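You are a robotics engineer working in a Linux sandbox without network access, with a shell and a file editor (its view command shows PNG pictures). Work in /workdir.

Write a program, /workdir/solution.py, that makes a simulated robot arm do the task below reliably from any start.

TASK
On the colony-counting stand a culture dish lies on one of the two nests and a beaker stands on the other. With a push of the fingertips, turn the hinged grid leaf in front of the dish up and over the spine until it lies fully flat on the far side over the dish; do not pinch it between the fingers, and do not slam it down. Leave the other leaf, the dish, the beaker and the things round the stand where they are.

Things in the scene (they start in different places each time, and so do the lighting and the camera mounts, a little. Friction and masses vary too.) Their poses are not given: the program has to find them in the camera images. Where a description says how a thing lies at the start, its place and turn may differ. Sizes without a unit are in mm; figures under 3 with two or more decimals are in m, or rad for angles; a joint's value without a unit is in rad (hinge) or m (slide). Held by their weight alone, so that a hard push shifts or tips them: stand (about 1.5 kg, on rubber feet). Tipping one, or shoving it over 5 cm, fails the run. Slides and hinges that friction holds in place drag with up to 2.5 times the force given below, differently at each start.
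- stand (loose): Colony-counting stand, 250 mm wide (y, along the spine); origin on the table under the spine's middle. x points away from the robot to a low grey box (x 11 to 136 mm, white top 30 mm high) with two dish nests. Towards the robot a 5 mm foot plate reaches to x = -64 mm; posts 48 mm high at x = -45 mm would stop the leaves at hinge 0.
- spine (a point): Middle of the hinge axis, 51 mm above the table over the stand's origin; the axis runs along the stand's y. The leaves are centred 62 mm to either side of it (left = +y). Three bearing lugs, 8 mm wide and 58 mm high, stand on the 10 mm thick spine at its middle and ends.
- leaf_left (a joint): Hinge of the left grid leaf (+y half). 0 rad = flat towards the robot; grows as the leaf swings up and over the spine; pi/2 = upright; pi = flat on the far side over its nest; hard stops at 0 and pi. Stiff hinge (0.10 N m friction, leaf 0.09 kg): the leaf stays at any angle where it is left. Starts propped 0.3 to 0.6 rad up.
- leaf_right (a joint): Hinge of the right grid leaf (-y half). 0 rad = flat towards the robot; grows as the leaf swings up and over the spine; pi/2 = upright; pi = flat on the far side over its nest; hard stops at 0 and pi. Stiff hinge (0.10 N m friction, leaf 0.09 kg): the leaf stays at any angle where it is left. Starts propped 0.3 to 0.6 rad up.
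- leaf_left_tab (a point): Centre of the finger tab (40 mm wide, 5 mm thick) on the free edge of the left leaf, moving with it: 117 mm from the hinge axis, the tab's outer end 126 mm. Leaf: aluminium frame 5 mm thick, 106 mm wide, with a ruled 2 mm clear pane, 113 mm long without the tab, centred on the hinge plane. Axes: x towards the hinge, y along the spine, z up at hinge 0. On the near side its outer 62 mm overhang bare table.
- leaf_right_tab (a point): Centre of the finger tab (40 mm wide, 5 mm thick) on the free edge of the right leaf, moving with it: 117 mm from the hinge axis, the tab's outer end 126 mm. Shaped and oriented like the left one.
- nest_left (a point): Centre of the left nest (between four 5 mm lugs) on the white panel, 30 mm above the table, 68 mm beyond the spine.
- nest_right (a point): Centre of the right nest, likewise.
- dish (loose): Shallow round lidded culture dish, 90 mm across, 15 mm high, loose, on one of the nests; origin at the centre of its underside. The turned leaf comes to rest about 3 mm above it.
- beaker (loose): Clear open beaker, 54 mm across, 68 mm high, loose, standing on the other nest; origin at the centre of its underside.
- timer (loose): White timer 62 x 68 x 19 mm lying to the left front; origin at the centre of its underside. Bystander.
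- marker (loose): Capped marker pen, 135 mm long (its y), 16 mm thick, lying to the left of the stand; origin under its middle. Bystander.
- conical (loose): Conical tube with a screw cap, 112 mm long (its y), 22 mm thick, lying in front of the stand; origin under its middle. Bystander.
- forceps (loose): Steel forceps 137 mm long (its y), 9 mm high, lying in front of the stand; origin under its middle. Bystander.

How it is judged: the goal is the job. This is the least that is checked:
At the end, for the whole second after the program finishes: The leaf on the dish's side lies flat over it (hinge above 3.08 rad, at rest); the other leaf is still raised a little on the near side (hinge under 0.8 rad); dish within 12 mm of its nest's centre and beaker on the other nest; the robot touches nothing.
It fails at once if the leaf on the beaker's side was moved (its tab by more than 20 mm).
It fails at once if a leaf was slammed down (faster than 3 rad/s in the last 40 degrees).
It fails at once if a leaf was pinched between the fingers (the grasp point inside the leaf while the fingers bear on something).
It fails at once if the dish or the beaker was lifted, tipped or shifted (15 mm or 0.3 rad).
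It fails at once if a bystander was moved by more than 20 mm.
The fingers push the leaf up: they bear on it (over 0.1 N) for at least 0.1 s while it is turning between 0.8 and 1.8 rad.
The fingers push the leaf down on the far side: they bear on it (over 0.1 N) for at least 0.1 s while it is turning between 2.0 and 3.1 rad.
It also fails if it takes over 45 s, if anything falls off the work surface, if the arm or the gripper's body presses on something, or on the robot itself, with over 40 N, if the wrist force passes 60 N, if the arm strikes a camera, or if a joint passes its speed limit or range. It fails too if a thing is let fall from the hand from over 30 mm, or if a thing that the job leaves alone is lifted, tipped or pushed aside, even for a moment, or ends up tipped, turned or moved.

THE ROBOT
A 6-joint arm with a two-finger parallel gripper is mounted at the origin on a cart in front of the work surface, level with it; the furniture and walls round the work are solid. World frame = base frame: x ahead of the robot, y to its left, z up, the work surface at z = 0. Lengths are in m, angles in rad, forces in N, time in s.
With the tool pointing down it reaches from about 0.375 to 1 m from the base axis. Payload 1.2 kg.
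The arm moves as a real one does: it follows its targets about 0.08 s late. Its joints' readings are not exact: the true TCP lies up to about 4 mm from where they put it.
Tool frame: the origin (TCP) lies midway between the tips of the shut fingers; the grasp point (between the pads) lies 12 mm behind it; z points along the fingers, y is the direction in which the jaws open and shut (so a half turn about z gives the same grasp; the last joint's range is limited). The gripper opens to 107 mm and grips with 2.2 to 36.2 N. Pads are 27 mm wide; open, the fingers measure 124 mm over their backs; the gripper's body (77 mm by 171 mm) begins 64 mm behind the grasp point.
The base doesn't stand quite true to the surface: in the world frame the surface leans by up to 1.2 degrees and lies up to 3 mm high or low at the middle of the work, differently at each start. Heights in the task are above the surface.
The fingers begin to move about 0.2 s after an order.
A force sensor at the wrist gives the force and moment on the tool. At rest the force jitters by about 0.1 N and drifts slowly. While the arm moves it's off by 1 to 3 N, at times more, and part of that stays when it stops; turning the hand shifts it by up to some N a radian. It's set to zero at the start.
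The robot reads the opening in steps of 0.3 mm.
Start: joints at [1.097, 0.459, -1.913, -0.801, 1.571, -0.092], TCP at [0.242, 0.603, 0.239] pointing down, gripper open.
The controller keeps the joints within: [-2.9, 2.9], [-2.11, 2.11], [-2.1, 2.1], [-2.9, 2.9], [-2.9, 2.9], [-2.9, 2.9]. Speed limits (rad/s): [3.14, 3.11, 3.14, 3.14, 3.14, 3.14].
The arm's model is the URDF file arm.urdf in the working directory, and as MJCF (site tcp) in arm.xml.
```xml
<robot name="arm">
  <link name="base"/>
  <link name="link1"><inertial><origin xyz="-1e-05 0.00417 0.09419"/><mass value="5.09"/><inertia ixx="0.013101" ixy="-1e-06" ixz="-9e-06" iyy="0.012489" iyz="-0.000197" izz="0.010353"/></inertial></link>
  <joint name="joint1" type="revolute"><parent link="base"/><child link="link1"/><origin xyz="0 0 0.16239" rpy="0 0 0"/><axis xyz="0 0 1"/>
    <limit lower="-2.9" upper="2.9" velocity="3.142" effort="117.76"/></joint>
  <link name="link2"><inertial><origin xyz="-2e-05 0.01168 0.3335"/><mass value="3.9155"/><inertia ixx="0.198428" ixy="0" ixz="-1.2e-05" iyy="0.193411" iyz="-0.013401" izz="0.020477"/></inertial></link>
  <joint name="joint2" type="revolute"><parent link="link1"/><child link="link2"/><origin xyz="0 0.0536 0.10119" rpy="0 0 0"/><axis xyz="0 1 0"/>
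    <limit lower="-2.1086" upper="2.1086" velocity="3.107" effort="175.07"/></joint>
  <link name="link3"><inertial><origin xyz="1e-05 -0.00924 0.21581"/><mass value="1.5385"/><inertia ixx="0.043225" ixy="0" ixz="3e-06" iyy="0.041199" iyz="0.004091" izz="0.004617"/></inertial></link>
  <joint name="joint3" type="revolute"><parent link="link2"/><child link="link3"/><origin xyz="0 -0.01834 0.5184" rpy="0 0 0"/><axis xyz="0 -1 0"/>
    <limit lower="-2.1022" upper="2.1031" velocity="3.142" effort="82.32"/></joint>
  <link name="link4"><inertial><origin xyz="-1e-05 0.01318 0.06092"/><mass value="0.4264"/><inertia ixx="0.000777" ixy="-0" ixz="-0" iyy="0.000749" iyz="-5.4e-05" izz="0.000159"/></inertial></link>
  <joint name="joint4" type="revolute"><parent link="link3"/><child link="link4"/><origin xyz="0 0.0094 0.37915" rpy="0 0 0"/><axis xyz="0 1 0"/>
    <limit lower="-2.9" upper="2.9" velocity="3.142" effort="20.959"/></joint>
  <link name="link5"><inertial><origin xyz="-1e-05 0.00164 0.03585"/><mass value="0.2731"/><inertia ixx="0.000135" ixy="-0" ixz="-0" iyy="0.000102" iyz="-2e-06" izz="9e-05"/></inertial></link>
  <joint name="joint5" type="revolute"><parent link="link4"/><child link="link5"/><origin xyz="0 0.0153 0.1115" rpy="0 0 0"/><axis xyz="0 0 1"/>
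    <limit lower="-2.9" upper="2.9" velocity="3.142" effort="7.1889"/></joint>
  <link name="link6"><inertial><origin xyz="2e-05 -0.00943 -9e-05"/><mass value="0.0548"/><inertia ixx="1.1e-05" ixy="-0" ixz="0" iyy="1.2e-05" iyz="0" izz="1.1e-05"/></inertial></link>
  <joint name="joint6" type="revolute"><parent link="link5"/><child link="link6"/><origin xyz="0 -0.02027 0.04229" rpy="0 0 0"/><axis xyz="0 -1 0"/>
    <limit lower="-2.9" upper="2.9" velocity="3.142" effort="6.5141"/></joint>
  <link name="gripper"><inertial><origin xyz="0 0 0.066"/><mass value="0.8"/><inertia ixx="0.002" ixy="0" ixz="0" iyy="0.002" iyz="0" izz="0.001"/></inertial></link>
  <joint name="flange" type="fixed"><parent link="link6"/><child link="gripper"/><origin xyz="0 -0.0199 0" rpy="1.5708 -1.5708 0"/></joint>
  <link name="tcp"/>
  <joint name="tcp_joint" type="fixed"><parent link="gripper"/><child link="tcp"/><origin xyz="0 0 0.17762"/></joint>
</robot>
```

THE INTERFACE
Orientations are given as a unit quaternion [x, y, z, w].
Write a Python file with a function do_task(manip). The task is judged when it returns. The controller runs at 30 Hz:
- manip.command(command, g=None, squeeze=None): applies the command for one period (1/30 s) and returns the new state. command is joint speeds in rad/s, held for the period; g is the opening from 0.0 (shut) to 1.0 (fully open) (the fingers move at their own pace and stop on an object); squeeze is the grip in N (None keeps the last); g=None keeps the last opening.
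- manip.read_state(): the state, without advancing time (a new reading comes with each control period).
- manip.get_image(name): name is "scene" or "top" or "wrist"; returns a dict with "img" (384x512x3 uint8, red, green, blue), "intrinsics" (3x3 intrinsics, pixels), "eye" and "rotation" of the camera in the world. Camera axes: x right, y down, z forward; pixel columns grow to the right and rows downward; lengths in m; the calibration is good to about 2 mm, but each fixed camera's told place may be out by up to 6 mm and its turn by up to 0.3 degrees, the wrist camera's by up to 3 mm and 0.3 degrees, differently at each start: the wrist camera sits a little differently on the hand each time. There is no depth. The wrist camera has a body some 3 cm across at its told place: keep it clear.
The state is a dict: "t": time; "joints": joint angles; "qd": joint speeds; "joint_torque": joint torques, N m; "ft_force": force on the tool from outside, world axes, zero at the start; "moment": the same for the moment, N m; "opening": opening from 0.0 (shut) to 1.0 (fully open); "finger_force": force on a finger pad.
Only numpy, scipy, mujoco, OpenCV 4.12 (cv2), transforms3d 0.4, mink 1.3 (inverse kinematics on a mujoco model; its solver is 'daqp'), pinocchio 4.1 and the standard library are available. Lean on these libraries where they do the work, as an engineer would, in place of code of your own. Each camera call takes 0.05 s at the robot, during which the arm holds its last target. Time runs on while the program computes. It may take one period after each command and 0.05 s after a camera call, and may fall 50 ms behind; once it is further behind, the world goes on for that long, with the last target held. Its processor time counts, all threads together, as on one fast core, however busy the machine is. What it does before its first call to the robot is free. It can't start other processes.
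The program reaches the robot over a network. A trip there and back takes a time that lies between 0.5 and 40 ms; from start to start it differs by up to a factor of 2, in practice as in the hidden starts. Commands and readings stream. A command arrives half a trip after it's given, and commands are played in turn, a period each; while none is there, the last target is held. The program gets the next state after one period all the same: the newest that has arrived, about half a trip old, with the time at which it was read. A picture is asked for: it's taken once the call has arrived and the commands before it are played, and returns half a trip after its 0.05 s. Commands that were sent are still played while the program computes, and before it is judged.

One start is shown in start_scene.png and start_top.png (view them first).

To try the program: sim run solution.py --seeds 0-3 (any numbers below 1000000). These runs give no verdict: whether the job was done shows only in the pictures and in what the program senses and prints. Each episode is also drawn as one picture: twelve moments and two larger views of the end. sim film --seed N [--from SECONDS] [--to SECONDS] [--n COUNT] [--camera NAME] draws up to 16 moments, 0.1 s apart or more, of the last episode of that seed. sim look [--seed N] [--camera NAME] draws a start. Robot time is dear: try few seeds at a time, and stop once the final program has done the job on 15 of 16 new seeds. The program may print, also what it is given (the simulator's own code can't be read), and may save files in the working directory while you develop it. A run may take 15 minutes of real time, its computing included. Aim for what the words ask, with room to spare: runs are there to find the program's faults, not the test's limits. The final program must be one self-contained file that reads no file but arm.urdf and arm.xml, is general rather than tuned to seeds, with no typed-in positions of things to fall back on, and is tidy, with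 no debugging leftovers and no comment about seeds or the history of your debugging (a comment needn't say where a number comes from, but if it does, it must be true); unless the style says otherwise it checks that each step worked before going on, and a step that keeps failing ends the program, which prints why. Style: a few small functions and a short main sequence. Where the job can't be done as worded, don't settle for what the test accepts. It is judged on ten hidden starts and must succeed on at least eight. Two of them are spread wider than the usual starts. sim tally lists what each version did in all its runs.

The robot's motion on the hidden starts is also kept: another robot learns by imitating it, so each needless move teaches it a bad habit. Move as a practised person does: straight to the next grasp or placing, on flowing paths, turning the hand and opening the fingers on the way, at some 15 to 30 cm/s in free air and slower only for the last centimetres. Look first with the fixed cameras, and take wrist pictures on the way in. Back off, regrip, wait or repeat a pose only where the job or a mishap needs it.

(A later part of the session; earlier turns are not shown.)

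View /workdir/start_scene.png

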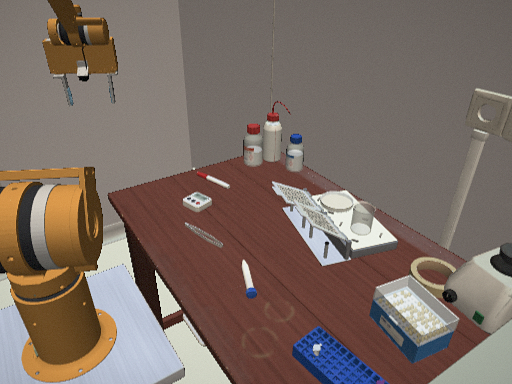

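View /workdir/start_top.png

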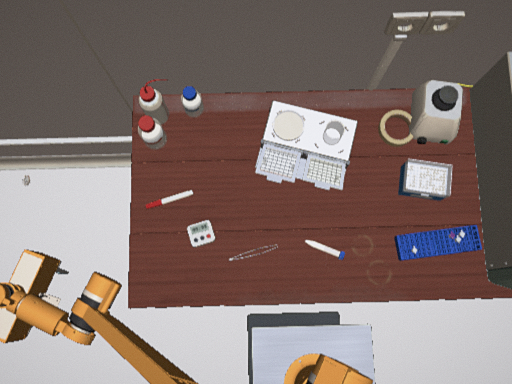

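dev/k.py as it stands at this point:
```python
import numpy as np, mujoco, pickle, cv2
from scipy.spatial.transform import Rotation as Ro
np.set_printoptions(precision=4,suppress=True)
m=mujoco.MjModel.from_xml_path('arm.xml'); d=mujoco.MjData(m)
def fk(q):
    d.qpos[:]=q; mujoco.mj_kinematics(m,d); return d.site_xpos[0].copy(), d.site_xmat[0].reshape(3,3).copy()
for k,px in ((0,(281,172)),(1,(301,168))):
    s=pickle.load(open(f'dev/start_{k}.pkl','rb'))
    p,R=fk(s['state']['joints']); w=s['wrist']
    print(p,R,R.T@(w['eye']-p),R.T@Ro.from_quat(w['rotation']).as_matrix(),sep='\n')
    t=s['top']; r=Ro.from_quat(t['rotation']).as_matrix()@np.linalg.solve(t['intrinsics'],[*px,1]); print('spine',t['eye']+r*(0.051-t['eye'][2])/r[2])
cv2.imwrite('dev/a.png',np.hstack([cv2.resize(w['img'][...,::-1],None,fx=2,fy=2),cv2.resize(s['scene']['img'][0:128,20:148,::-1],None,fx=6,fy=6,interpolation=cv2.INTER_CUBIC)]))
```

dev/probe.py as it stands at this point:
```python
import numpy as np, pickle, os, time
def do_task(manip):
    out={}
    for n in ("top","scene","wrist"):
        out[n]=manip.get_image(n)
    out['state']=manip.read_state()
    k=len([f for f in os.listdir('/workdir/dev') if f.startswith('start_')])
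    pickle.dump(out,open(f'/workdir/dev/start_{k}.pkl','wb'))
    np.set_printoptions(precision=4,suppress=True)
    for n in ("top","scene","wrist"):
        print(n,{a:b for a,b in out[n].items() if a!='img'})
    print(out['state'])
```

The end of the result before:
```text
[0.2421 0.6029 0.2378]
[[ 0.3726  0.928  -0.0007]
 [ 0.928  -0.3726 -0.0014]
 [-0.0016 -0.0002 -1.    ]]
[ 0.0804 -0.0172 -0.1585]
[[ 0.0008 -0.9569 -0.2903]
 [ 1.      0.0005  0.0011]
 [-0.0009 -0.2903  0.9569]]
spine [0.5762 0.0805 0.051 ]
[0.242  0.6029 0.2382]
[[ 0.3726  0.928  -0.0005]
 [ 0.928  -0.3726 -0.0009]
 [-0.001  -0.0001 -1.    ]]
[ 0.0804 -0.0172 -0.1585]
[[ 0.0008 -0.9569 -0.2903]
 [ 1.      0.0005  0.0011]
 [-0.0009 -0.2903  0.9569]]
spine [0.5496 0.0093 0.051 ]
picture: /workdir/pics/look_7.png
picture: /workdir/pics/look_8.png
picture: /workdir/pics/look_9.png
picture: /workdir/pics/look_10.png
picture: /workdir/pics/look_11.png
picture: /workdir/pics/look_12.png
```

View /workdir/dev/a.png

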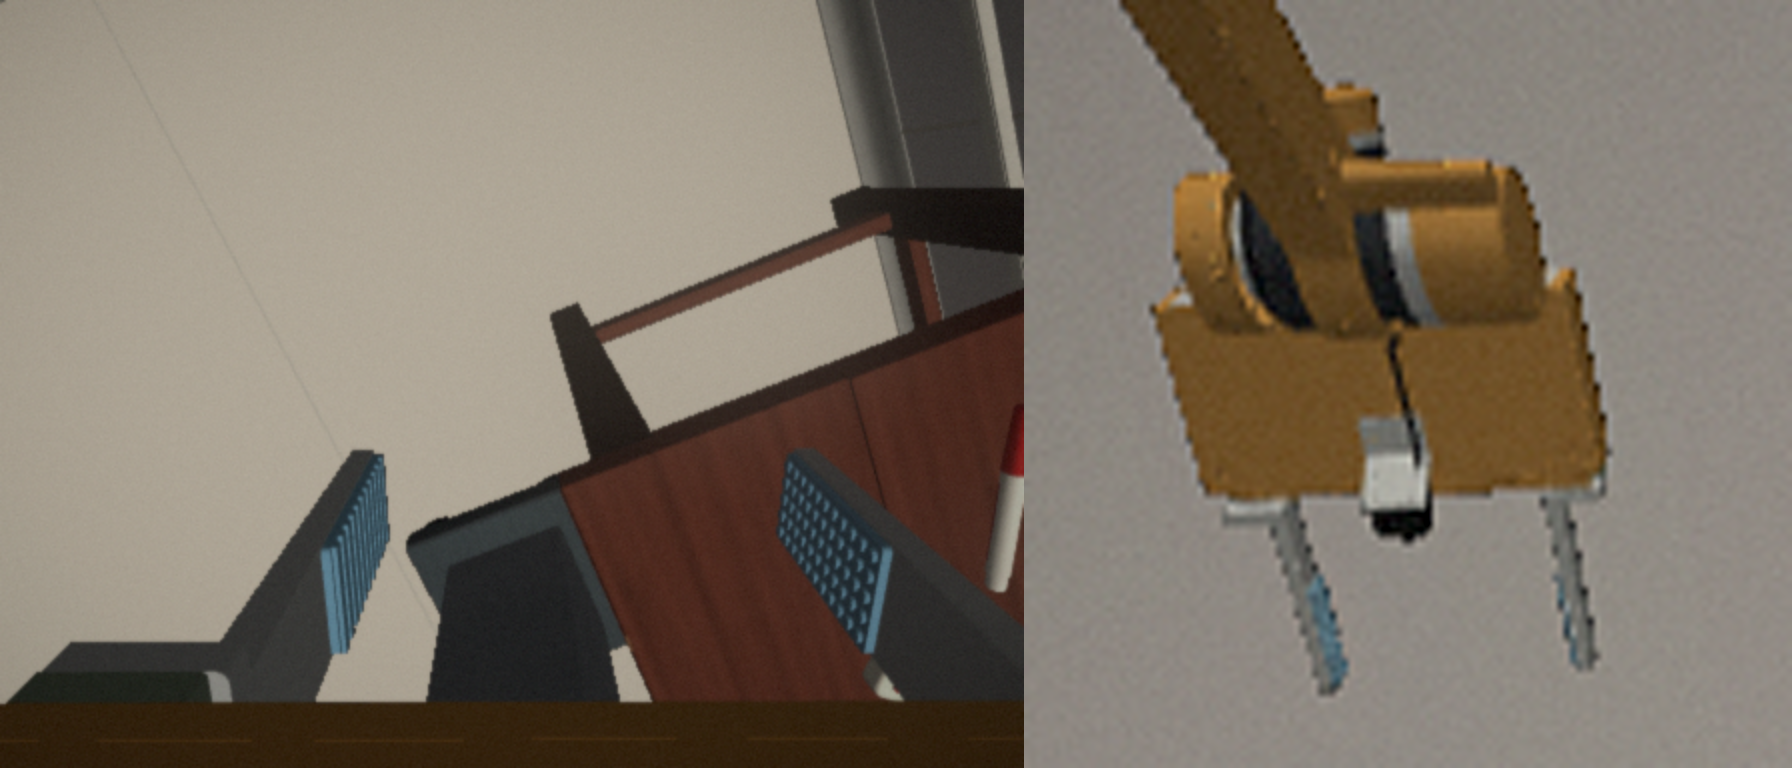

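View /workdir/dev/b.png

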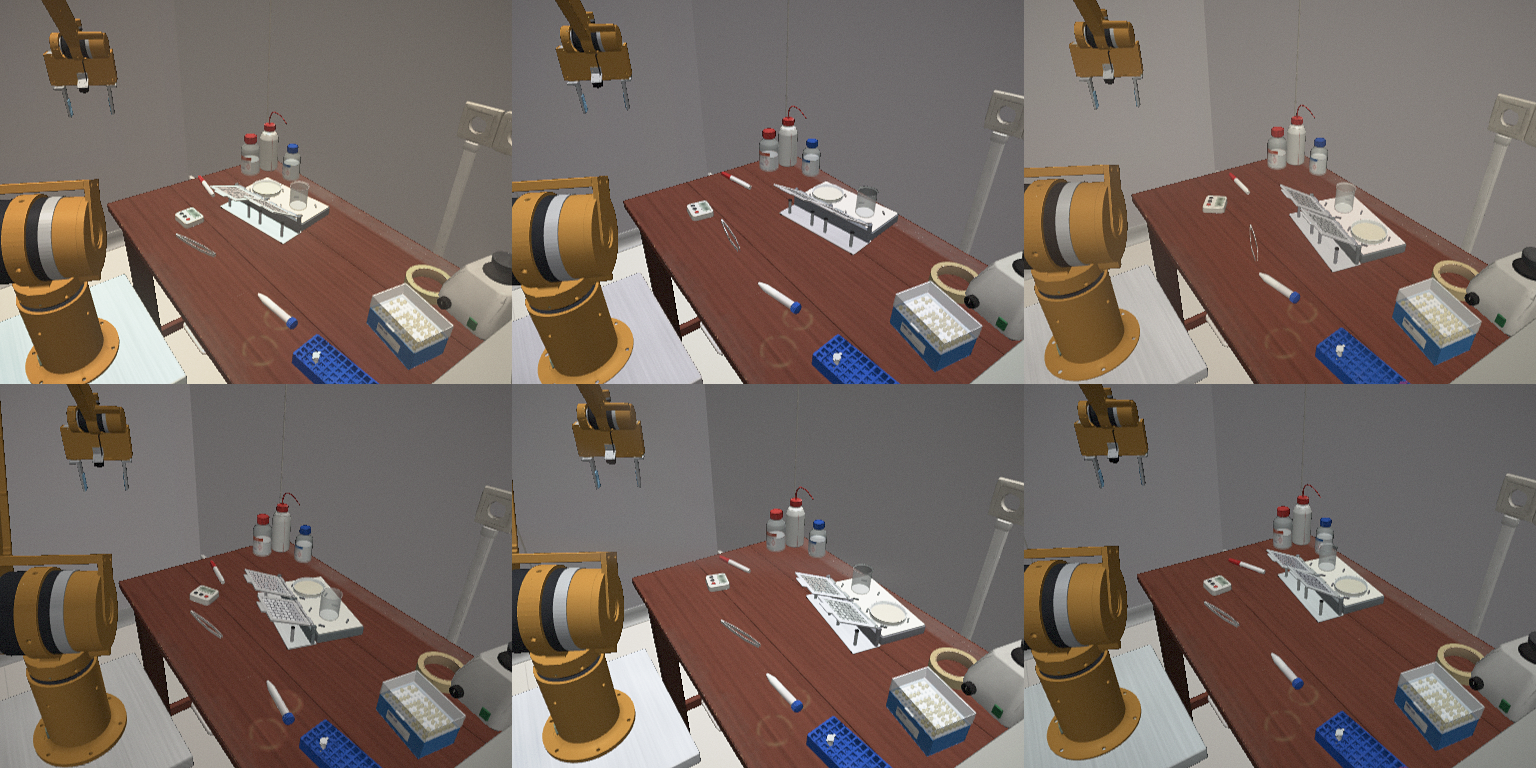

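```bash
cd /workdir; cat >> dev/k.py <<'E'
Rc=R.T@Ro.from_quat(w['rotation']).as_matrix(); e=R.T@(w['eye']-p)
for y,pts in ((-.0535,[(192,227),(195,270),(173,326),(168,274)]),(.0535,[(394,229),(389,267),(435,325),(442,275)])):
    for px in pts:
        r=Rc@np.linalg.solve(w['intrinsics'],[*px,1]); print(e+r*(y-e[1])/r[1])
E
python3 dev/k.py | tail -8
cat > dev/vision.py <<'E'
import itertools

import cv2
import mujoco
import numpy as np
from scipy.interpolate import BPoly
from scipy.ndimage import map_coordinates
from scipy.optimize import least_squares
from scipy.spatial.transform import Rotation

cv2.setNumThreads(1)

# The stand in its own frame: boxes as (lower corner, upper corner).
HINGE = np.array([0.0, 0.0, 0.051])
LEAF_Y = (0.062, -0.062)                       # left, right
BASE_BOXES = [((0.011, -0.125, 0.002), (0.136, 0.125, 0.030)),
              ((-0.064, -0.125, 0.002), (0.011, 0.125, 0.005)),
              ((-0.005, -0.125, 0.002), (0.005, 0.125, 0.045))]
# A leaf at hinge 0, from the middle of its hinge: frame and tab.
LEAF_BOXES = [((-0.113, -0.053, -0.0025), (0.0, 0.053, 0.0025)),
              ((-0.126, -0.020, -0.0025), (-0.108, 0.020, 0.0025))]
NEST_X, DISH_TOP = 0.068, 0.042

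# A stand estimate is [x, y, z, yaw, pitch, roll, left hinge, right hinge].


class Failure(Exception):
    """A step did not work; the message says why."""


def stand_rotation(stand):
    return Rotation.from_euler("ZYX", stand[3:6]).as_matrix()


def to_world(stand, points, part=None):
    """Points of the base (part None) or of leaf 0 or 1 in the world frame."""
    if part is not None:
        points = (Rotation.from_rotvec([0, stand[6 + part], 0]).apply(points)
                  + HINGE + [0, LEAF_Y[part], 0])
    return points @ stand_rotation(stand).T + stand[:3]


class View:
    """One picture, with a map of how far each pixel is from the table's red."""

    def __init__(self, shot, place_error):
        self.rgb = shot["img"].astype(np.float32)
        self.K, self.eye = shot["intrinsics"], np.array(shot["eye"])
        self.R = Rotation.from_quat(shot["rotation"]).as_matrix()
        self.place_error = place_error
        red, green = self.rgb[..., 0] + 4, self.rgb[..., 1] + 4
        self.grey = np.clip((green / red - 0.68) / 0.16, 0, 1)

    def project(self, points):
        p = (points - self.eye) @ self.R @ self.K.T
        return p[..., :2] / np.maximum(p[..., 2:], 0.01)


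def sample(image, pixels, outside=np.nan):
    return map_coordinates(image, [pixels[..., 1], pixels[..., 0]], order=1, cval=outside)


def rough_stand(top):
    """Match the stand's footprint, at every turn, to the top picture laid flat."""
    cell, half = 0.005, 40
    x, y = np.meshgrid(np.arange(0.2, 1.0, cell), np.arange(-0.55, 0.55, cell), indexing="ij")
    pixels = top.project(np.dstack([x, y, np.full_like(x, 0.045)]))
    flat = sample(top.grey, pixels, 0.0)
    u, v = np.mgrid[-half:half + 1, -half:half + 1] * cell
    best = (-1.0, None)
    for yaw in np.arange(-0.8, 0.81, 0.05):
        along, across = u * np.cos(yaw) + v * np.sin(yaw), v * np.cos(yaw) - u * np.sin(yaw)
        beyond = np.maximum(np.abs(along - 0.008) - 0.128, np.abs(across) - 0.125)
        inside, ring = beyond < 0, (beyond >= 0) & (beyond < 0.02)
        kernel = inside / inside.sum() - ring / ring.sum()
        score = cv2.matchTemplate(flat, kernel.astype(np.float32), cv2.TM_CCORR)
        i, j = np.add(np.unravel_index(score.argmax(), score.shape), half)
        if score.max() > best[0]:
            best = (score.max(), np.array([x[i, j], y[i, j], 0, yaw, 0, 0, 0.45, 0.45]))
    if best[0] < 0.4:
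        raise Failure("the stand is not in the top picture")
    return best[1]
E
cat >> dev/vision.py <<'E'


def box_corners(box):
    return np.array(list(itertools.product(*zip(*box))))


def edge_model():
    """Points along the long edges of all boxes: place, edge direction and part (-1 = base)."""
    rows = []
    for part, boxes in ((-1, BASE_BOXES), (0, LEAF_BOXES), (1, LEAF_BOXES)):
        for box in boxes:
            for a, b in itertools.combinations(box_corners(box), 2):
                length = np.linalg.norm(b - a)
                if np.count_nonzero(b - a) == 1 and length > 0.015:
                    count = int(length / 0.008)
                    rows += [[*(a + (b - a) * (k + 0.5) / count), *(b - a) / length, part]
                             for k in range(count)]
    rows = np.array(rows)
    return rows[:, :3], rows[:, 3:6], rows[:, 6].astype(int)
E
```

```text
[ 0.0104 -0.0535 -0.0025]
[-0.0158 -0.0535 -0.0022]
[-0.0139 -0.0535 -0.0484]
[ 0.0109 -0.0535 -0.0484]
[ 0.0102  0.0535 -0.0045]
[-0.0124  0.0535 -0.0046]
[-0.0104  0.0535 -0.0519]
[ 0.0117  0.0535 -0.0504]
```

```bash
cd /workdir; cat > solution.py <<'E'
"""Turn the grid leaf in front of the culture dish over the spine until it lies flat.

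The shut fingers slip under the leaf's tab, pointing forward and down, and push it round the
hinge in one sweep. That pose is only within reach with the wrist flipped (joint 5 negative),
so the wrist flips on the way in.
"""
import itertools

import cv2
import mink
import mujoco
import numpy as np
from scipy.interpolate import BSpline
from scipy.ndimage import gaussian_filter1d, map_coordinates
from scipy.optimize import least_squares
from scipy.spatial.transform import Rotation

cv2.setNumThreads(1)

# The stand in its own frame. A box is (lower corner, upper corner).
HINGES = np.array([[0, 0.062, 0.051], [0, -0.062, 0.051]])    # middles: left, right
BASE_BOXES = [((0.011, -0.125, 0.002), (0.136, 0.125, 0.030)),     # nest box
              ((-0.064, -0.125, 0.002), (0.011, 0.125, 0.005)),    # foot plate
              ((-0.005, -0.125, 0.002), (0.005, 0.125, 0.045))]    # spine
LEAF_BOXES = [((-0.113, -0.053, -0.0025), (0.0, 0.053, 0.0025)),   # frame, from its hinge
              ((-0.126, -0.020, -0.0025), (-0.108, 0.020, 0.0025))]    # tab
BOXES = [(part, np.array(list(itertools.product(*zip(*box)))))     # part 0, 1: leaves; 2: base
         for part, boxes in enumerate((LEAF_BOXES, LEAF_BOXES, BASE_BOXES)) for box in boxes]
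NEST_X, TAB_END, LEAF_HALF_THICKNESS = 0.068, 0.126, 0.0025

# An estimate of the stand is [x, y, z, yaw, pitch, roll, left hinge, right hinge].
ROUGH_SPREAD = np.array([0.05, 0.05, 0.003, 0.2, 0.01, 0.01, 0.3, 0.3])
FITTED_SPREAD = np.array([0.01, 0.01, 0.006, 0.02, 0.01, 0.01, 0.02, 0.02])

DT = 1 / 30
JOINT_LIMITS = np.array([2.9, 2.11, 2.1, 2.9, 2.9, 2.9])
FINGER_HALF_WIDTH = 0.0135
FREE_SPEED, VIEW_SPEED, SWEEP_SPEED, PRESS_SPEED = 0.30, 0.15, 0.15, 0.012
ACCELERATION = 0.7
PRESS_RANGE = 0.008     # the leaf's stop is felt for this far above and below its expected place
STOP_FORCE, BLOCKED_FORCE = 5.0, 12.0


class Failure(Exception):
    """A step did not work; the message says why."""


# ---------------------------------------------------------------- seeing

def stand_rotation(stand):
    return Rotation.from_euler("ZYX", stand[3:6]).as_matrix()


def to_world(stand, points, parts=2):
    """Points given in the frames of their parts, in the world frame."""
    turns = Rotation.from_rotvec(np.outer([*stand[6:], 0], [0, 1, 0])).as_matrix()
    origins = np.vstack([HINGES, np.zeros(3)])
    points = np.einsum("...ij,...j->...i", turns[parts], points) + origins[parts]
    return points @ stand_rotation(stand).T + stand[:3]


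def edge_samples():
    """Points along the long edges of the boxes, each with its edge's direction and its part."""
    rows = []
    for part, corners in BOXES:
        for a, b in itertools.combinations(corners, 2):
            length = np.linalg.norm(b - a)
            if np.count_nonzero(b - a) == 1 and length > 0.015:
                count = int(length / 0.009)
                rows += [[*a + (b - a) * (k + 0.5) / count, *(b - a) / length, part]
                         for k in range(count)]
    rows = np.array(rows)
    return rows[:, :3], rows[:, 3:6], rows[:, 6].astype(int)


EDGE_POINTS, EDGE_DIRECTIONS, EDGE_PARTS = edge_samples()


class View:
    """One picture. Its `grey` map is 0 on the red table and 1 on the colourless stand."""

    def __init__(self, manip, name):
        shot = manip.get_image(name)
        self.rgb = shot["img"].astype(np.float32)
        self.eye = np.array(shot["eye"])
        self.matrix = shot["intrinsics"] @ Rotation.from_quat(shot["rotation"]).as_matrix().T
        self.place_error = 0.001 if name == "wrist" else 0.005
        self.grey = np.clip(((self.rgb[..., 1] + 1) / (self.rgb[..., 0] + 1) - 0.68) / 0.2, 0, 1)

    def project(self, points):
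        p = (points - self.eye) @ self.matrix.T
        return p[..., :2] / np.maximum(p[..., 2:], 0.01)


def sample(image, pixels, outside=np.nan):
    return map_coordinates(image, [pixels[..., 1], pixels[..., 0]], order=1, cval=outside)


def rough_stand(top):
    """Match the stand's footprint, at every turn, to the top picture laid flat."""
    cell, half = 0.005, 40
    x, y = np.mgrid[0.2:1.0:cell, -0.55:0.55:cell]
    flat = sample(top.grey, top.project(np.dstack([x, y, np.full_like(x, 0.045)])), 0.0)
    u, v = np.mgrid[-half:half + 1, -half:half + 1] * cell
    best, stand = 0.4, None
    for yaw in np.arange(-0.8, 0.81, 0.05):
        along, across = u * np.cos(yaw) + v * np.sin(yaw), v * np.cos(yaw) - u * np.sin(yaw)
        beyond = np.maximum(np.abs(along - 0.008) - 0.128, np.abs(across) - 0.125)
        inside, rim = beyond < 0, (beyond >= 0) & (beyond < 0.02)
        kernel = (inside / inside.sum() - rim / rim.sum()).astype(np.float32)
        score = cv2.matchTemplate(flat, kernel, cv2.TM_CCORR)
        if score.max() > best:
            at = tuple(np.add(np.unravel_index(score.argmax(), score.shape), half))
            best, stand = score.max(), np.array([x[at], y[at], 0, yaw, 0, 0, 0.45, 0.45])
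    if stand is None:
        raise Failure("the stand is not in the top picture")
    return stand


def outline(view, stand):
    """The edge samples on the stand's outline: their indices, pixels and outward normals."""
    pixels = view.project(to_world(stand, EDGE_POINTS, EDGE_PARTS))
    along = view.project(to_world(stand, EDGE_POINTS + 0.001 * EDGE_DIRECTIONS, EDGE_PARTS)) - pixels
    normals = along[:, ::-1] * [1, -1] / (np.linalg.norm(along, axis=1, keepdims=True) + 1e-9)
    index = np.tile(np.arange(len(pixels)), 2)
    pixels, normals = pixels[index], np.vstack([normals, -normals])
    for part, corners in BOXES:
        hull = cv2.convexHull(view.project(to_world(stand, corners, part)).astype(np.float32))[:, 0]
        outward = (np.roll(hull, -1, axis=0) - hull)[:, ::-1] * [1, -1]
        free = ((pixels + 0.1 * normals) @ outward.T > (hull * outward).sum(axis=1)).any(axis=1)
        index, pixels, normals = index[free], pixels[free], normals[free]
    return index, pixels, normals


def match_outline(view, stand, reach):
    """Move each outline point along its normal to the nearest step from stand to table."""
    index, pixels, normals = outline(view, stand)
    steps = np.arange(-reach - 2, reach + 2.1, 0.25)
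    profile = sample(view.grey, pixels[:, None] + steps[:, None] * normals[:, None])
    drop = np.nan_to_num(-gaussian_filter1d(profile, 3, order=1, mode="nearest") * 4)
    best = (drop * np.exp(-0.5 * (steps / reach) ** 2)).argmax(axis=1)
    found = (drop.max(axis=1) > 0.25) & (np.abs(steps[best]) < reach)
    return index[found], (pixels + steps[best, None] * normals)[found], normals[found]


def fit_stand(views, prior, spread, reaches):
    """Fit the stand's outline to the pictures, letting each camera be a little out of place."""
    spread = np.concatenate([spread, np.repeat([view.place_error for view in views], 3)])
    mean = np.concatenate([prior, np.zeros(3 * len(views))])

    def shifted(z):
        values = mean + z * spread
        return [values[:8] + np.pad(shift, (0, 5)) for shift in values[8:].reshape(-1, 3)]

    def misses(z):
        return np.concatenate([
            ((view.project(to_world(stand, EDGE_POINTS[i], EDGE_PARTS[i])) - seen) * normals).sum(axis=1)
            for view, stand, (i, seen, normals) in zip(views, shifted(z), matches)])

    z = np.zeros(len(mean))
    for reach in reaches:
        matches = [match_outline(view, stand, reach) for view, stand in zip(views, shifted(z))]
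        weights = 1 / np.hypot(1, misses(z) / (0.25 * reach))
        z = least_squares(lambda z: np.concatenate([weights * misses(z), z]), z,
                          method="lm", ftol=0.1).x
    if np.count_nonzero(np.abs(misses(z)) < 1.5) < 25 * len(views):
        raise Failure("the stand's outline does not fit the pictures")
    return (mean + z * spread)[:8]


def nest_colours(view, stand, side, height):
    """The colours seen on a disc, a little smaller than the dish, above a nest."""
    u, v = np.mgrid[-0.036:0.0361:0.002, -0.036:0.0361:0.002].reshape(2, -1)
    disc = np.column_stack([u + NEST_X, v + HINGES[side, 1], np.full_like(u, height)])
    pixels = view.project(to_world(stand, disc[np.hypot(u, v) < 0.036]))
    return np.column_stack([sample(view.rgb[..., c], pixels) for c in range(3)])


def dish_side(top, stand):
    """0 (left) or 1 (right): the dish's agar is yellow, the beaker is colourless."""
    colours = [nest_colours(top, stand, side, 0.04) for side in (0, 1)]
    yellow = [np.median(1 - rgb[:, 2] / rgb[:, 0]) for rgb in colours]
    if abs(yellow[0] - yellow[1]) < 0.03:
        raise Failure("cannot tell the dish from the beaker")
    return int(np.argmax(yellow))


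def survey(manip):
    """The stand's pose and the dish's side, from the fixed cameras."""
    top, scene = View(manip, "top"), View(manip, "scene")
    stand = fit_stand([top, scene], rough_stand(top), ROUGH_SPREAD, (10, 10, 7, 5, 3, 3))
    return stand, dish_side(top, stand)


# ---------------------------------------------------------------- moving

class Arm:
    """Kinematics, and motion along smooth joint paths."""

    def __init__(self, manip):
        self.manip = manip
        self.model = mujoco.MjModel.from_xml_path("arm.xml")
        self.data = mujoco.MjData(self.model)
        self.configuration = mink.Configuration(self.model)
        self.task = mink.FrameTask("tcp", "site", position_cost=1.0, orientation_cost=0.3)
        self.state = manip.read_state()
        self.target = np.array(self.state["joints"])

    def tcp(self, joints):
        self.data.qpos[:] = joints
        mujoco.mj_kinematics(self.model, self.data)
        return self.data.site_xpos[0].copy()

    def solve(self, points, rotation, guess, margin=0.01):
        """Joint angles for each TCP point in turn, all with the same tool rotation."""
        self.configuration.update(np.array(guess))
        turn, path = mink.SO3.from_matrix(rotation), []
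        for point in points:
            self.task.set_target(mink.SE3.from_rotation_and_translation(turn, point))
            for _ in range(20):
                step = mink.solve_ik(self.configuration, [self.task], 1.0, "daqp", 1e-5, limits=[])
                self.configuration.integrate_inplace(step / max(1, 3 * np.abs(step).max()), 1.0)
                if np.abs(step).max() < 0.01:
                    break
            path.append(self.configuration.q)
            if np.abs(step).max() >= 0.01 or np.any(np.abs(path[-1]) > JOINT_LIMITS - margin):
                raise Failure("the leaf's path is out of reach")
        return path

    def timed(self, controls, speed, start_speed, end_speed):
        """One joint target per period along the B-spline from the present target."""
        controls = np.vstack([self.target, controls])
        degree = min(3, len(controls) - 1)
        knots = np.pad(np.linspace(0, 1, len(controls) - degree + 1), degree, mode="edge")
        joints = BSpline(knots, controls, degree)(np.linspace(0, 1, 300))
        moves = np.diff(np.hstack([[self.tcp(q) for q in joints], 0.06 * joints]), axis=0)
        lengths = np.linalg.norm(moves, axis=1)     # TCP travel, with a share for joint travel
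        bends = np.linalg.norm(np.diff(moves / lengths[:, None], axis=0), axis=1) / lengths[1:]
        limits = np.minimum(speed ** 2, ACCELERATION / (bends + 1e-9))
        squares = np.concatenate([[start_speed ** 2], limits, [end_speed ** 2]])
        travel = np.concatenate([[0], np.cumsum(lengths)])
        speeds = np.sqrt((squares + 2 * ACCELERATION * np.abs(travel[:, None] - travel)).min(axis=1))
        times = np.concatenate([[0], np.cumsum(2 * lengths / (speeds[1:] + speeds[:-1]))])
        ticks = np.linspace(0, times[-1], int(np.ceil(times[-1] / DT)) + 1)[1:]
        return np.column_stack([np.interp(ticks, times, angle) for angle in joints.T])

    def move(self, controls, speed, start_speed=0.0, end_speed=0.0, max_force=BLOCKED_FORCE):
        """Follow a path with the fingers shut; False if a change of force cut it short."""
        rest = np.array(self.state["ft_force"])
        for joints in self.timed(controls, speed, start_speed, end_speed):
            self.state = self.manip.command((joints - self.target) / DT, g=0.0, squeeze=10.0)
            self.target = joints
            if np.linalg.norm(self.state["ft_force"] - rest) > max_force:
                return False
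        return True


class Stroke:
    """The fingers' path in the plane in which one leaf swings, as (x, z) from its hinge."""

    def __init__(self, stand, side, pitch):
        self.stand, self.side, self.pitch = stand, side, pitch
        self.ahead = np.array([np.cos(pitch), -np.sin(pitch)])     # along the fingers
        self.flank = np.array([np.sin(pitch), np.cos(pitch)])      # out of their upper side
        self.rotation = stand_rotation(stand) @ Rotation.from_rotvec([0, np.pi / 2 + pitch, 0]).as_matrix()
        self.view = np.array([-0.165, 0.125])

    def world(self, points):
        return to_world(self.stand, np.insert(np.array(points), 1, 0, axis=1) + HINGES[self.side])

    def arc(self, angle):
        """The TCP when the fingertips' leading edge bears on the tab at this hinge angle."""
        out, push = np.array([-np.cos(angle), np.sin(angle)]), np.array([np.sin(angle), np.cos(angle)])
        radius = 0.109 + 0.012 * np.cos(angle) ** 2     # keeps that edge on the tab
        return radius * out - (LEAF_HALF_THICKNESS + FINGER_HALF_WIDTH * abs(push @ self.flank)) * push

    def sweep(self):
        """Down past the tab's end, under it, and round to just short of flat."""
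        hinge = self.stand[6 + self.side]
        tab = TAB_END * np.array([-np.cos(hinge), np.sin(hinge)])
        entry = hinge
        while (tab - self.arc(entry)) @ self.flank < FINGER_HALF_WIDTH + 0.010:
            entry -= 0.01
        low = self.arc(entry) - 0.016 * self.flank
        angles = np.linspace(entry, np.pi - PRESS_RANGE / 0.11, 18)
        return [low - 0.05 * self.ahead, low] + [self.arc(angle) for angle in angles]


# ---------------------------------------------------------------- the job

FLIPPED = (0.0, 0.7, -1.9, 1.6, -np.pi / 2, 0.0)    # first guess for poses with the wrist flipped


def plan_stroke(arm, stand, side):
    """The stroke with the flattest fingers that the arm reaches with room to spare."""
    for pitch in np.radians(np.arange(55, 84, 4)):
        stroke = Stroke(stand, side, pitch)
        try:
            arm.solve(stroke.world([stroke.view, *stroke.sweep()]), stroke.rotation, FLIPPED, 0.06)
            return stroke
        except Failure:
            continue
    raise Failure("the leaf's path is out of reach")
E
cat > dev/off.py <<'E'
import sys,pickle,time,glob; sys.path.insert(0,'/workdir')
import numpy as np, cv2, solution as S
np.set_printoptions(precision=4,suppress=True,linewidth=160)
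class M:
    def __init__(s,d): s.d=d
    def get_image(s,n): return s.d[n]
    def read_state(s): return s.d['state']
def draw(v,st,box=None,k=4):
    im=cv2.resize(v.rgb.astype(np.uint8)[...,::-1],None,fx=k,fy=k,interpolation=cv2.INTER_CUBIC)
    i,p,n=S.outline(v,st)
    for q in p: cv2.circle(im,tuple(int(round(a)) for a in (q+.5)*k-.5),1,(0,255,0),-1)
    i,p2,n=S.match_outline(v,st,3)
    for q in p2: cv2.circle(im,tuple(int(round(a)) for a in (q+.5)*k-.5),1,(255,0,0),-1)
    if box:
        c=v.project(st[:3]+[0,0,.04]); c=((c-np.array(box)/2)*k).astype(int); return im[c[1]:c[1]+box[1]*k,c[0]:c[0]+box[0]*k]
    return im
if __name__=='__main__':
    rows=[]
    for k in (0,1):
        m=M(pickle.load(open(f'dev/start_{k}.pkl','rb')))
        t=time.time(); st,side=S.survey(m); print(st,side,time.time()-t)
        vs=[S.View(m,n) for n in('top','scene')]
        print(S.rough_stand(vs[0]))
        sts=[S.fit_stand([v],st,S.FITTED_SPREAD,(5,3,3)) for v in vs]; print(*sts,sep='\n')
        rows.append(np.hstack([draw(v,s,(180,150)) for v,s in zip(vs,sts)]))
        a=S.Arm(m); t=time.time(); sk=S.plan_stroke(a,st,side); print(np.degrees(sk.pitch),time.time()-t)
        t=time.time(); q=a.solve(sk.world([sk.view,*sk.sweep()]),sk.rotation,S.FLIPPED); print(time.time()-t); print(np.array(q)[[0,2,3,10,-1]], np.array(sk.sweep())[:5])
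    cv2.imwrite('dev/a.png',np.vstack(rows))
E
export OMP_NUM_THREADS=1; python3 dev/off.py
```

View /workdir/dev/a.png

```text
[ 0.5857  0.083   0.0012 -0.2939  0.0038  0.0125  0.3315  0.5344] 1 0.10529112815856934
[ 0.59  0.08  0.   -0.3   0.    0.    0.45  0.45]
[ 0.5859  0.0819  0.0022 -0.2929  0.0031  0.0095  0.3295  0.5334]
[ 0.586   0.0849  0.0018 -0.2906  0.0045  0.0201  0.3308  0.5344]
63.0 0.00644683837890625
0.003574371337890625
[[ 0.1105  0.4469 -2.0127  1.8142 -1.403   0.37  ]
 [ 0.077   0.6667 -2.0058  1.5964 -1.4173  0.3392]
 [ 0.0626  0.665  -1.9686  1.6333 -1.4235  0.3261]
 [-0.0098  0.638  -1.6878  1.9325 -1.4549  0.2604]
 [-0.0781  0.9558 -1.275   2.0212 -1.4851  0.1988]] [[-0.154   0.065 ]
 [-0.1313  0.0205]
 [-0.1171  0.0277]
 [-0.1105  0.0442]
 [-0.1013  0.0594]]
[ 0.5708  0.0111 -0.0024  0.269   0.0097  0.0071  0.5537  0.4099] 1 0.0868828296661377
[0.565 0.015 0.    0.3   0.    0.    0.45  0.45 ]
[ 0.5677  0.0127 -0.0054  0.2689  0.0103  0.0085  0.5523  0.4097]
[ 0.5744  0.0098 -0.004   0.2709  0.0107  0.0093  0.5518  0.4099]
59.00000000000001 0.0054700374603271484
0.0042459964752197266
[[-0.5387  0.5034 -1.9715  1.856  -1.9503 -0.7315]
 [-0.4781  0.7398 -1.972   1.5975 -1.9271 -0.6715]
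 [-0.4533  0.7326 -1.9381  1.6302 -1.9173 -0.6473]
 [-0.328   0.6651 -1.6756  1.9225 -1.8649 -0.5273]
 [-0.1798  0.9794 -1.2394  2.0089 -1.7981 -0.3903]] [[-0.1599  0.0472]
 [-0.1341  0.0043]
 [-0.1204  0.0126]
 [-0.1162  0.0308]
 [-0.1086  0.048 ]]
```

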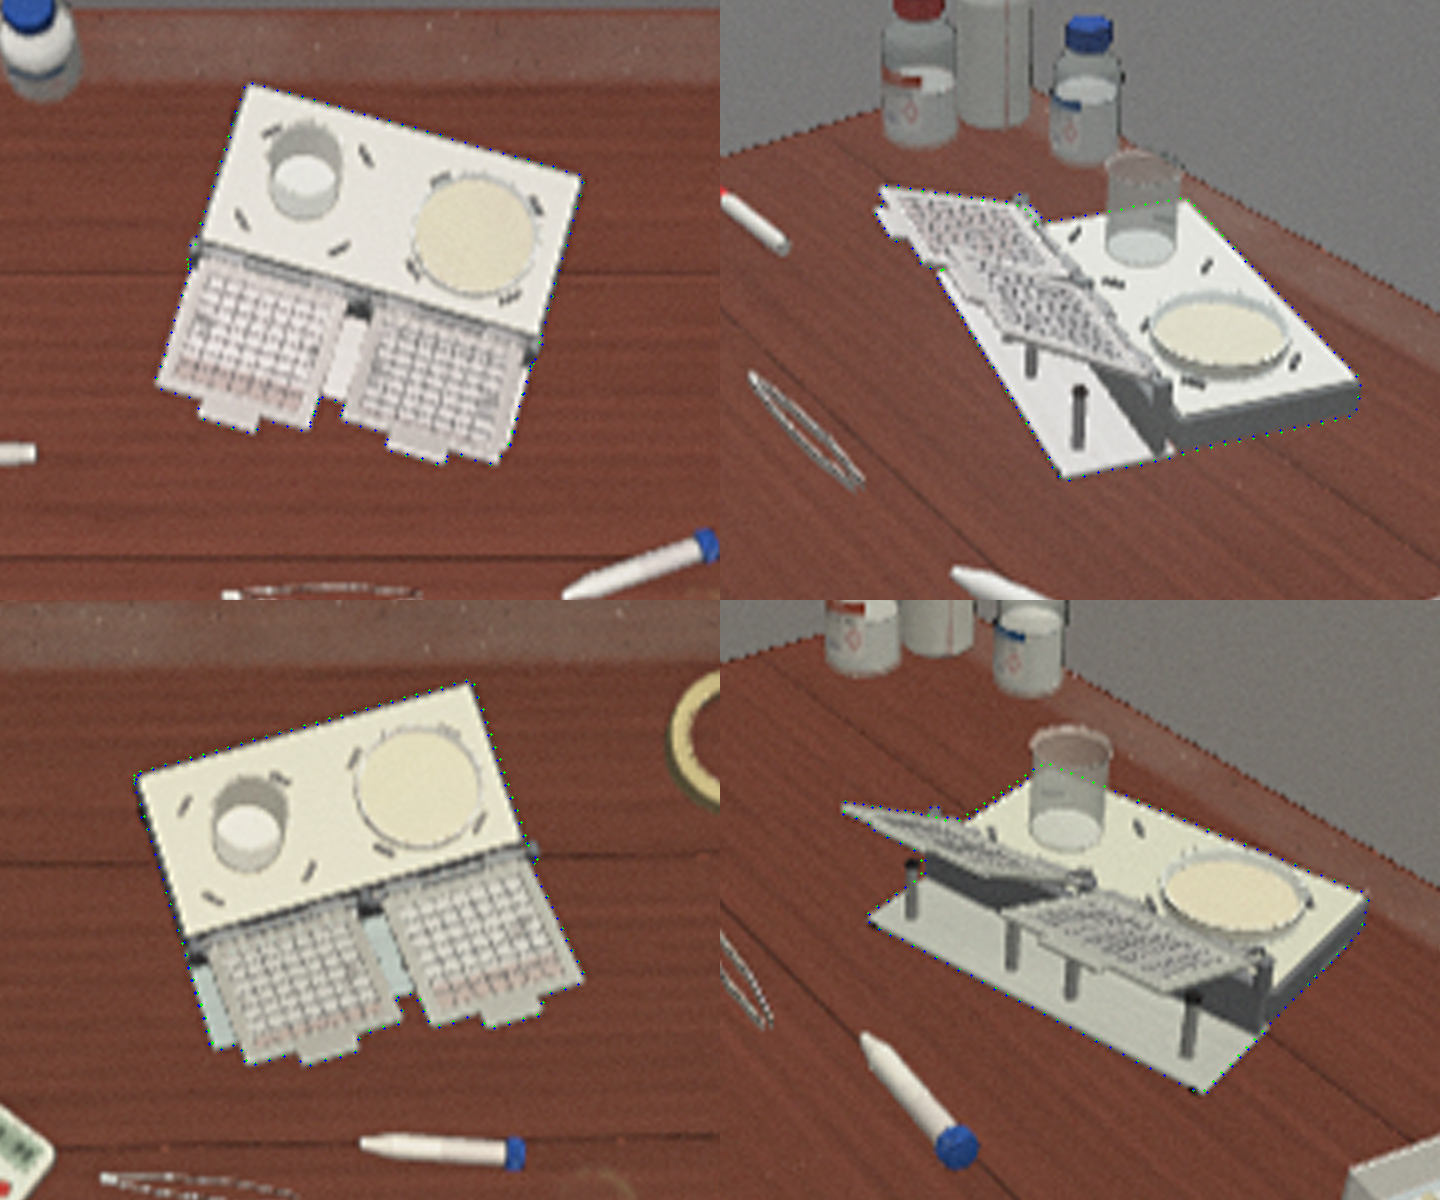

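```bash
cd /workdir; cat > dev/path.py <<'E'
import sys; sys.path.insert(0,'/workdir'); sys.path.insert(0,'/workdir/dev')
from off import *
m=M(pickle.load(open('dev/start_0.pkl','rb')))
a=S.Arm(m); q0=a.target.copy()
def ctrl(sk,lead):
    before,view=a.solve(sk.world([sk.view-0.05*np.array([.42,-.9]),sk.view]),sk.rotation,S.FLIPPED)
    mid=q0+(before-q0)*lead
    return [mid,before,view]
for lead in ([.5]*6,[.5,.5,.5,.85,.4,.5],[.5,.9,.5,.9,.4,.5]):
  print('lead',lead)
  for st,side in (([.58,.08,0,-.3,0,0,.4,.4],1),([.55,.18,0,.3,0,0,.4,.4],0),([.62,-.12,0,-.3,0,0,.4,.4],1)):
    sk=S.plan_stroke(a,np.array(st),side)
    Q=a.timed(ctrl(sk,np.array(lead)),.3,0,.15)
    P=np.array([a.tcp(q) for q in Q])
    print(np.degrees(sk.pitch),len(Q)/30,'len',np.linalg.norm(np.diff(P,axis=0),axis=1).sum(),'chord',np.linalg.norm(P[0]-P[-1]),'qd',np.abs(np.diff(Q,axis=0)).max(0)*30)
    print(P[np.linspace(0,len(P)-1,11).astype(int)].T.round(3))
E
OMP_NUM_THREADS=1 python3 dev/path.py
```

```text
lead [0.5, 0.5, 0.5, 0.5, 0.5, 0.5]
67.0 3.3333333333333335 len 0.7878358776774671 chord 0.5593199985848977 qd [0.5066 0.1571 0.0379 1.4363 1.5534 0.2539]
[[0.243 0.264 0.313 0.356 0.394 0.433 0.479 0.52  0.506 0.434 0.404]
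 [0.602 0.574 0.494 0.407 0.32  0.238 0.164 0.107 0.073 0.066 0.07 ]
 [0.237 0.229 0.216 0.22  0.24  0.273 0.307 0.301 0.246 0.197 0.176]]
67.0 3.2333333333333334 len 0.7325609618667893 chord 0.43592246953203856 qd [0.3996 0.1594 0.0414 1.4385 1.6442 0.0663]
[[0.243 0.263 0.309 0.348 0.389 0.434 0.486 0.515 0.484 0.405 0.374]
 [0.602 0.573 0.493 0.415 0.331 0.258 0.209 0.189 0.181 0.183 0.19 ]
 [0.237 0.228 0.217 0.224 0.249 0.288 0.317 0.292 0.234 0.194 0.176]]
59.00000000000001 3.9 len 0.9998846005535484 chord 0.7615904966987461 qd [0.6973 0.1763 0.0263 1.1524 1.4491 0.0193]
[[ 0.243  0.28   0.35   0.404  0.451  0.492  0.528  0.564  0.56   0.484  0.444]
 [ 0.602  0.564  0.47   0.376  0.27   0.165  0.07  -0.036 -0.119 -0.144 -0.13 ]
 [ 0.237  0.228  0.22   0.226  0.248  0.281  0.313  0.322  0.274  0.204  0.176]]
lead [0.5, 0.5, 0.5, 0.85, 0.4, 0.5]
67.0 3.3 len 0.7866180914185933 chord 0.5591584075335692 qd [0.5925 0.1911 0.0445 1.3487 1.9734 0.2615]
[[0.243 0.254 0.278 0.298 0.317 0.342 0.376 0.43  0.452 0.418 0.404]
 [0.601 0.57  0.481 0.386 0.294 0.21  0.143 0.079 0.044 0.049 0.07 ]
 [0.237 0.224 0.203 0.205 0.228 0.269 0.309 0.326 0.283 0.213 0.176]]
67.0 3.2333333333333334 len 0.7489951046292374 chord 0.4357659600763727 qd [0.4219 0.1827 0.0409 1.4118 1.917  0.0685]
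[[0.243 0.252 0.274 0.29  0.311 0.342 0.388 0.439 0.444 0.394 0.374]
 [0.601 0.569 0.48  0.394 0.303 0.224 0.167 0.135 0.131 0.162 0.19 ]
 [0.237 0.223 0.204 0.207 0.233 0.277 0.318 0.314 0.263 0.203 0.176]]
59.00000000000001 3.6666666666666665 len 0.9211521590982639 chord 0.7614123180740866 qd [0.8714 0.2431 0.0298 1.0301 2.0739 0.0206]
[[ 0.243  0.265  0.308  0.342  0.369  0.395  0.426  0.464  0.484  0.455  0.444]
 [ 0.601  0.565  0.469  0.366  0.264  0.166  0.071 -0.024 -0.113 -0.146 -0.13 ]
 [ 0.237  0.224  0.206  0.208  0.228  0.263  0.301  0.321  0.286  0.215  0.176]]
lead [0.5, 0.9, 0.5, 0.9, 0.4, 0.5]
67.0 3.3 len 0.796945919106869 chord 0.5591272022708232 qd [0.5984 0.196  0.0449 1.3523 1.9933 0.2672]
[[0.243 0.253 0.275 0.293 0.309 0.332 0.366 0.42  0.444 0.415 0.404]
 [0.601 0.569 0.479 0.383 0.291 0.207 0.14  0.077 0.041 0.047 0.07 ]
 [0.237 0.224 0.205 0.208 0.234 0.276 0.319 0.337 0.293 0.218 0.176]]
67.0 3.2666666666666666 len 0.7609657248185402 chord 0.43574860102781243 qd [0.4239 0.1862 0.0414 1.3951 1.9145 0.0691]
[[0.243 0.251 0.27  0.287 0.303 0.331 0.38  0.427 0.437 0.391 0.374]
 [0.601 0.569 0.479 0.384 0.303 0.223 0.16  0.131 0.126 0.16  0.19 ]
 [0.237 0.224 0.206 0.212 0.238 0.283 0.33  0.328 0.271 0.206 0.176]]
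59.00000000000001 3.6666666666666665 len 0.9227319022518402 chord 0.7613961053386995 qd [0.8987 0.2524 0.0307 1.0111 2.1329 0.021 ]
[[ 0.243  0.263  0.304  0.336  0.361  0.385  0.415  0.452  0.474  0.45   0.444]
 [ 0.601  0.565  0.468  0.366  0.264  0.167  0.073 -0.021 -0.11  -0.144 -0.13 ]
 [ 0.237  0.225  0.208  0.211  0.234  0.27   0.31   0.331  0.297  0.221  0.176]]
```

```bash
cd /workdir; cat > dev/path.py <<'E'
import sys; sys.path.insert(0,'/workdir'); sys.path.insert(0,'/workdir/dev')
from off import *
from scipy.optimize import least_squares
m=M(pickle.load(open('dev/start_0.pkl','rb')))
a=S.Arm(m); q0=a.target.copy()
def ctrl(sk,pw):
    pts=sk.world([sk.view+[-0.005,.06],sk.view])
    before,view=a.solve(pts,sk.rotation,S.FLIPPED)
    p0=a.tcp(q0); out=[]
    for s in np.arange(1,5)/5:
        q=q0+(before-q0)*[s,s,s,1-(1-s)**pw[0],1-(1-s)**pw[1],s]
        lim=S.JOINT_LIMITS[:3]-.05
        q[:3]=least_squares(lambda x:a.tcp([*x,*q[3:]])-(p0+s*(pts[0]-p0)),q[:3],bounds=(-lim,lim)).x
        out.append(q)
    return out+[before,view]
for lead in ([1,1],[1.5,1],[2,1],[2,1.3]):
  print('lead',lead)
  for st,side in (([.58,.08,0,-.3,0,0,.4,.4],1),([.55,.18,0,.3,0,0,.4,.4],0),([.62,-.12,0,-.3,0,0,.4,.4],1)):
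    sk=S.plan_stroke(a,np.array(st),side)
    Q=a.timed(ctrl(sk,np.array(lead)),.3,0,.15)
    P=np.array([a.tcp(q) for q in Q])
    print(np.degrees(sk.pitch),len(Q)/30,'len',np.linalg.norm(np.diff(P,axis=0),axis=1).sum(),'chord',np.linalg.norm(P[0]-P[-1]),'qd',np.abs(np.diff(Q,axis=0)).max(0)*30, 'trav',np.abs(np.diff(Q,axis=0)).sum(0))
    print(P[np.linspace(0,len(P)-1,11).astype(int)].T.round(3))
E
OMP_NUM_THREADS=1 python3 dev/path.py
```

```text
lead [1, 1]
67.0 2.6666666666666665 len 0.6204467144753767 chord 0.5595531940176937 qd [1.059  0.3049 0.3024 1.634  1.7196 0.2737] trav [1.1479 0.2857 0.3103 2.7637 2.9805 0.4692]
[[0.242 0.247 0.261 0.282 0.313 0.359 0.402 0.425 0.426 0.409 0.404]
 [0.602 0.582 0.52  0.45  0.387 0.336 0.279 0.212 0.139 0.084 0.07 ]
 [0.237 0.228 0.217 0.225 0.243 0.25  0.242 0.231 0.223 0.212 0.176]]
67.0 2.3 len 0.49219681447797314 chord 0.4362665828730256 qd [1.0919 0.3375 0.4657 2.0617 2.2913 0.0915] trav [1.029  0.3361 0.361  2.7421 3.1212 0.1242]
[[0.242 0.245 0.255 0.274 0.3   0.337 0.365 0.385 0.386 0.376 0.374]
 [0.602 0.588 0.54  0.481 0.43  0.39  0.351 0.296 0.236 0.199 0.19 ]
 [0.237 0.229 0.217 0.225 0.245 0.252 0.242 0.229 0.22  0.209 0.176]]
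59.00000000000001 3.433333333333333 len 0.8630315842898922 chord 0.7616513871717838 qd [1.0419 0.2928 0.1747 1.0826 1.2929 0.0164] trav [1.6034 0.2752 0.2582 2.6284 3.2144 0.0399]
[[ 0.242  0.252  0.277  0.313  0.371  0.448  0.498  0.515  0.502  0.462  0.444]
 [ 0.601  0.561  0.471  0.385  0.314  0.245  0.165  0.073 -0.02  -0.101 -0.13 ]
 [ 0.237  0.224  0.216  0.232  0.247  0.246  0.238  0.229  0.221  0.215  0.176]]
lead [1.5, 1]
67.0 2.6 len 0.6023066297592159 chord 0.559607458963777 qd [1.3171 0.3065 0.4643 1.8625 1.7257 0.2746] trav [1.1518 0.42   0.4533 2.8132 2.9807 0.4692]
[[0.242 0.247 0.259 0.277 0.3   0.335 0.362 0.379 0.393 0.4   0.404]
 [0.602 0.584 0.523 0.453 0.398 0.34  0.274 0.214 0.142 0.086 0.07 ]
 [0.237 0.226 0.211 0.222 0.242 0.252 0.243 0.234 0.226 0.214 0.176]]
67.0 2.3 len 0.4860582380660216 chord 0.43632829915662963 qd [1.295  0.3742 0.5203 2.2956 2.2244 0.0888] trav [1.033  0.4492 0.4534 2.7922 3.1216 0.1242]
[[0.242 0.245 0.253 0.269 0.293 0.323 0.342 0.359 0.368 0.371 0.374]
 [0.602 0.59  0.544 0.485 0.437 0.395 0.35  0.293 0.233 0.199 0.19 ]
 [0.237 0.228 0.212 0.221 0.245 0.253 0.243 0.232 0.224 0.212 0.176]]
59.00000000000001 3.2666666666666666 len 0.8167198884415137 chord 0.7616877550234311 qd [1.2027 0.2892 0.2728 1.3207 1.3556 0.0172] trav [1.6105 0.3408 0.3412 2.6786 3.2145 0.04  ]
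[[ 0.242  0.249  0.268  0.295  0.332  0.39   0.433  0.449  0.45   0.445  0.444]
 [ 0.602  0.57   0.481  0.393  0.321  0.249  0.167  0.083 -0.01  -0.1   -0.13 ]
 [ 0.237  0.222  0.21   0.227  0.248  0.251  0.24   0.231  0.223  0.216  0.176]]
lead [2, 1]
67.0 2.6333333333333333 len 0.6089310149500681 chord 0.5596847914915618 qd [1.3499 0.3501 0.5121 1.9919 1.7548 0.2793] trav [1.1519 0.5657 0.5676 2.864  2.981  0.4693]
[[0.242 0.246 0.257 0.272 0.299 0.336 0.359 0.376 0.39  0.399 0.404]
 [0.602 0.586 0.527 0.458 0.399 0.344 0.285 0.214 0.142 0.086 0.07 ]
 [0.237 0.223 0.204 0.217 0.244 0.251 0.242 0.233 0.226 0.215 0.176]]
67.0 2.3666666666666667 len 0.4936620467357697 chord 0.43640791344150487 qd [1.3184 0.4203 0.5408 2.396  2.1938 0.0876] trav [1.0329 0.5775 0.6385 2.8419 3.122  0.1242]
[[0.242 0.245 0.253 0.266 0.29  0.321 0.342 0.356 0.366 0.371 0.374]
 [0.602 0.588 0.541 0.485 0.441 0.404 0.351 0.292 0.232 0.199 0.19 ]
 [0.237 0.223 0.206 0.218 0.246 0.253 0.241 0.23  0.224 0.212 0.176]]
59.00000000000001 3.2666666666666666 len 0.806921394999018 chord 0.7617571425542825 qd [1.2409 0.278  0.3592 1.4484 1.3601 0.0173] trav [1.6111 0.4661 0.4837 2.7283 3.2147 0.04  ]
[[ 0.242  0.249  0.265  0.289  0.324  0.371  0.401  0.414  0.426  0.439  0.444]
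 [ 0.602  0.573  0.486  0.399  0.329  0.252  0.164  0.082 -0.01  -0.098 -0.13 ]
 [ 0.237  0.219  0.204  0.224  0.249  0.252  0.24   0.23   0.223  0.216  0.176]]
lead [2, 1.3]
67.0 2.6666666666666665 len 0.6157915911739505 chord 0.5595846981883704 qd [1.1952 0.3108 0.4924 2.067  1.9359 0.2762] trav [1.2166 0.4653 0.4732 2.8647 2.9801 0.4694]
[[0.242 0.245 0.254 0.273 0.304 0.338 0.357 0.371 0.387 0.399 0.404]
 [0.602 0.586 0.527 0.461 0.41  0.357 0.289 0.218 0.145 0.087 0.07 ]
 [0.237 0.223 0.203 0.219 0.251 0.252 0.24  0.232 0.23  0.217 0.176]]
67.0 2.433333333333333 len 0.50313616488235 chord 0.43626851102852304 qd [1.2071 0.3895 0.4876 2.2381 2.1815 0.0795] trav [1.0788 0.4847 0.4848 2.8426 3.121  0.1242]
[[0.242 0.244 0.251 0.266 0.293 0.322 0.337 0.348 0.36  0.369 0.374]
 [0.602 0.587 0.541 0.488 0.452 0.418 0.366 0.305 0.244 0.203 0.19 ]
 [0.237 0.223 0.205 0.218 0.251 0.255 0.24  0.231 0.229 0.218 0.176]]
59.00000000000001 3.3 len 0.8211431282118851 chord 0.7616624218039635 qd [1.1162 0.2893 0.3867 1.5642 1.5697 0.0174] trav [1.677  0.418  0.3944 2.7291 3.2138 0.04  ]
[[ 0.242  0.247  0.263  0.292  0.339  0.388  0.417  0.426  0.431  0.44   0.444]
 [ 0.601  0.573  0.486  0.403  0.334  0.259  0.182  0.088 -0.006 -0.097 -0.13 ]
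 [ 0.237  0.219  0.203  0.23   0.258  0.247  0.236  0.229  0.228  0.22   0.176]]
```

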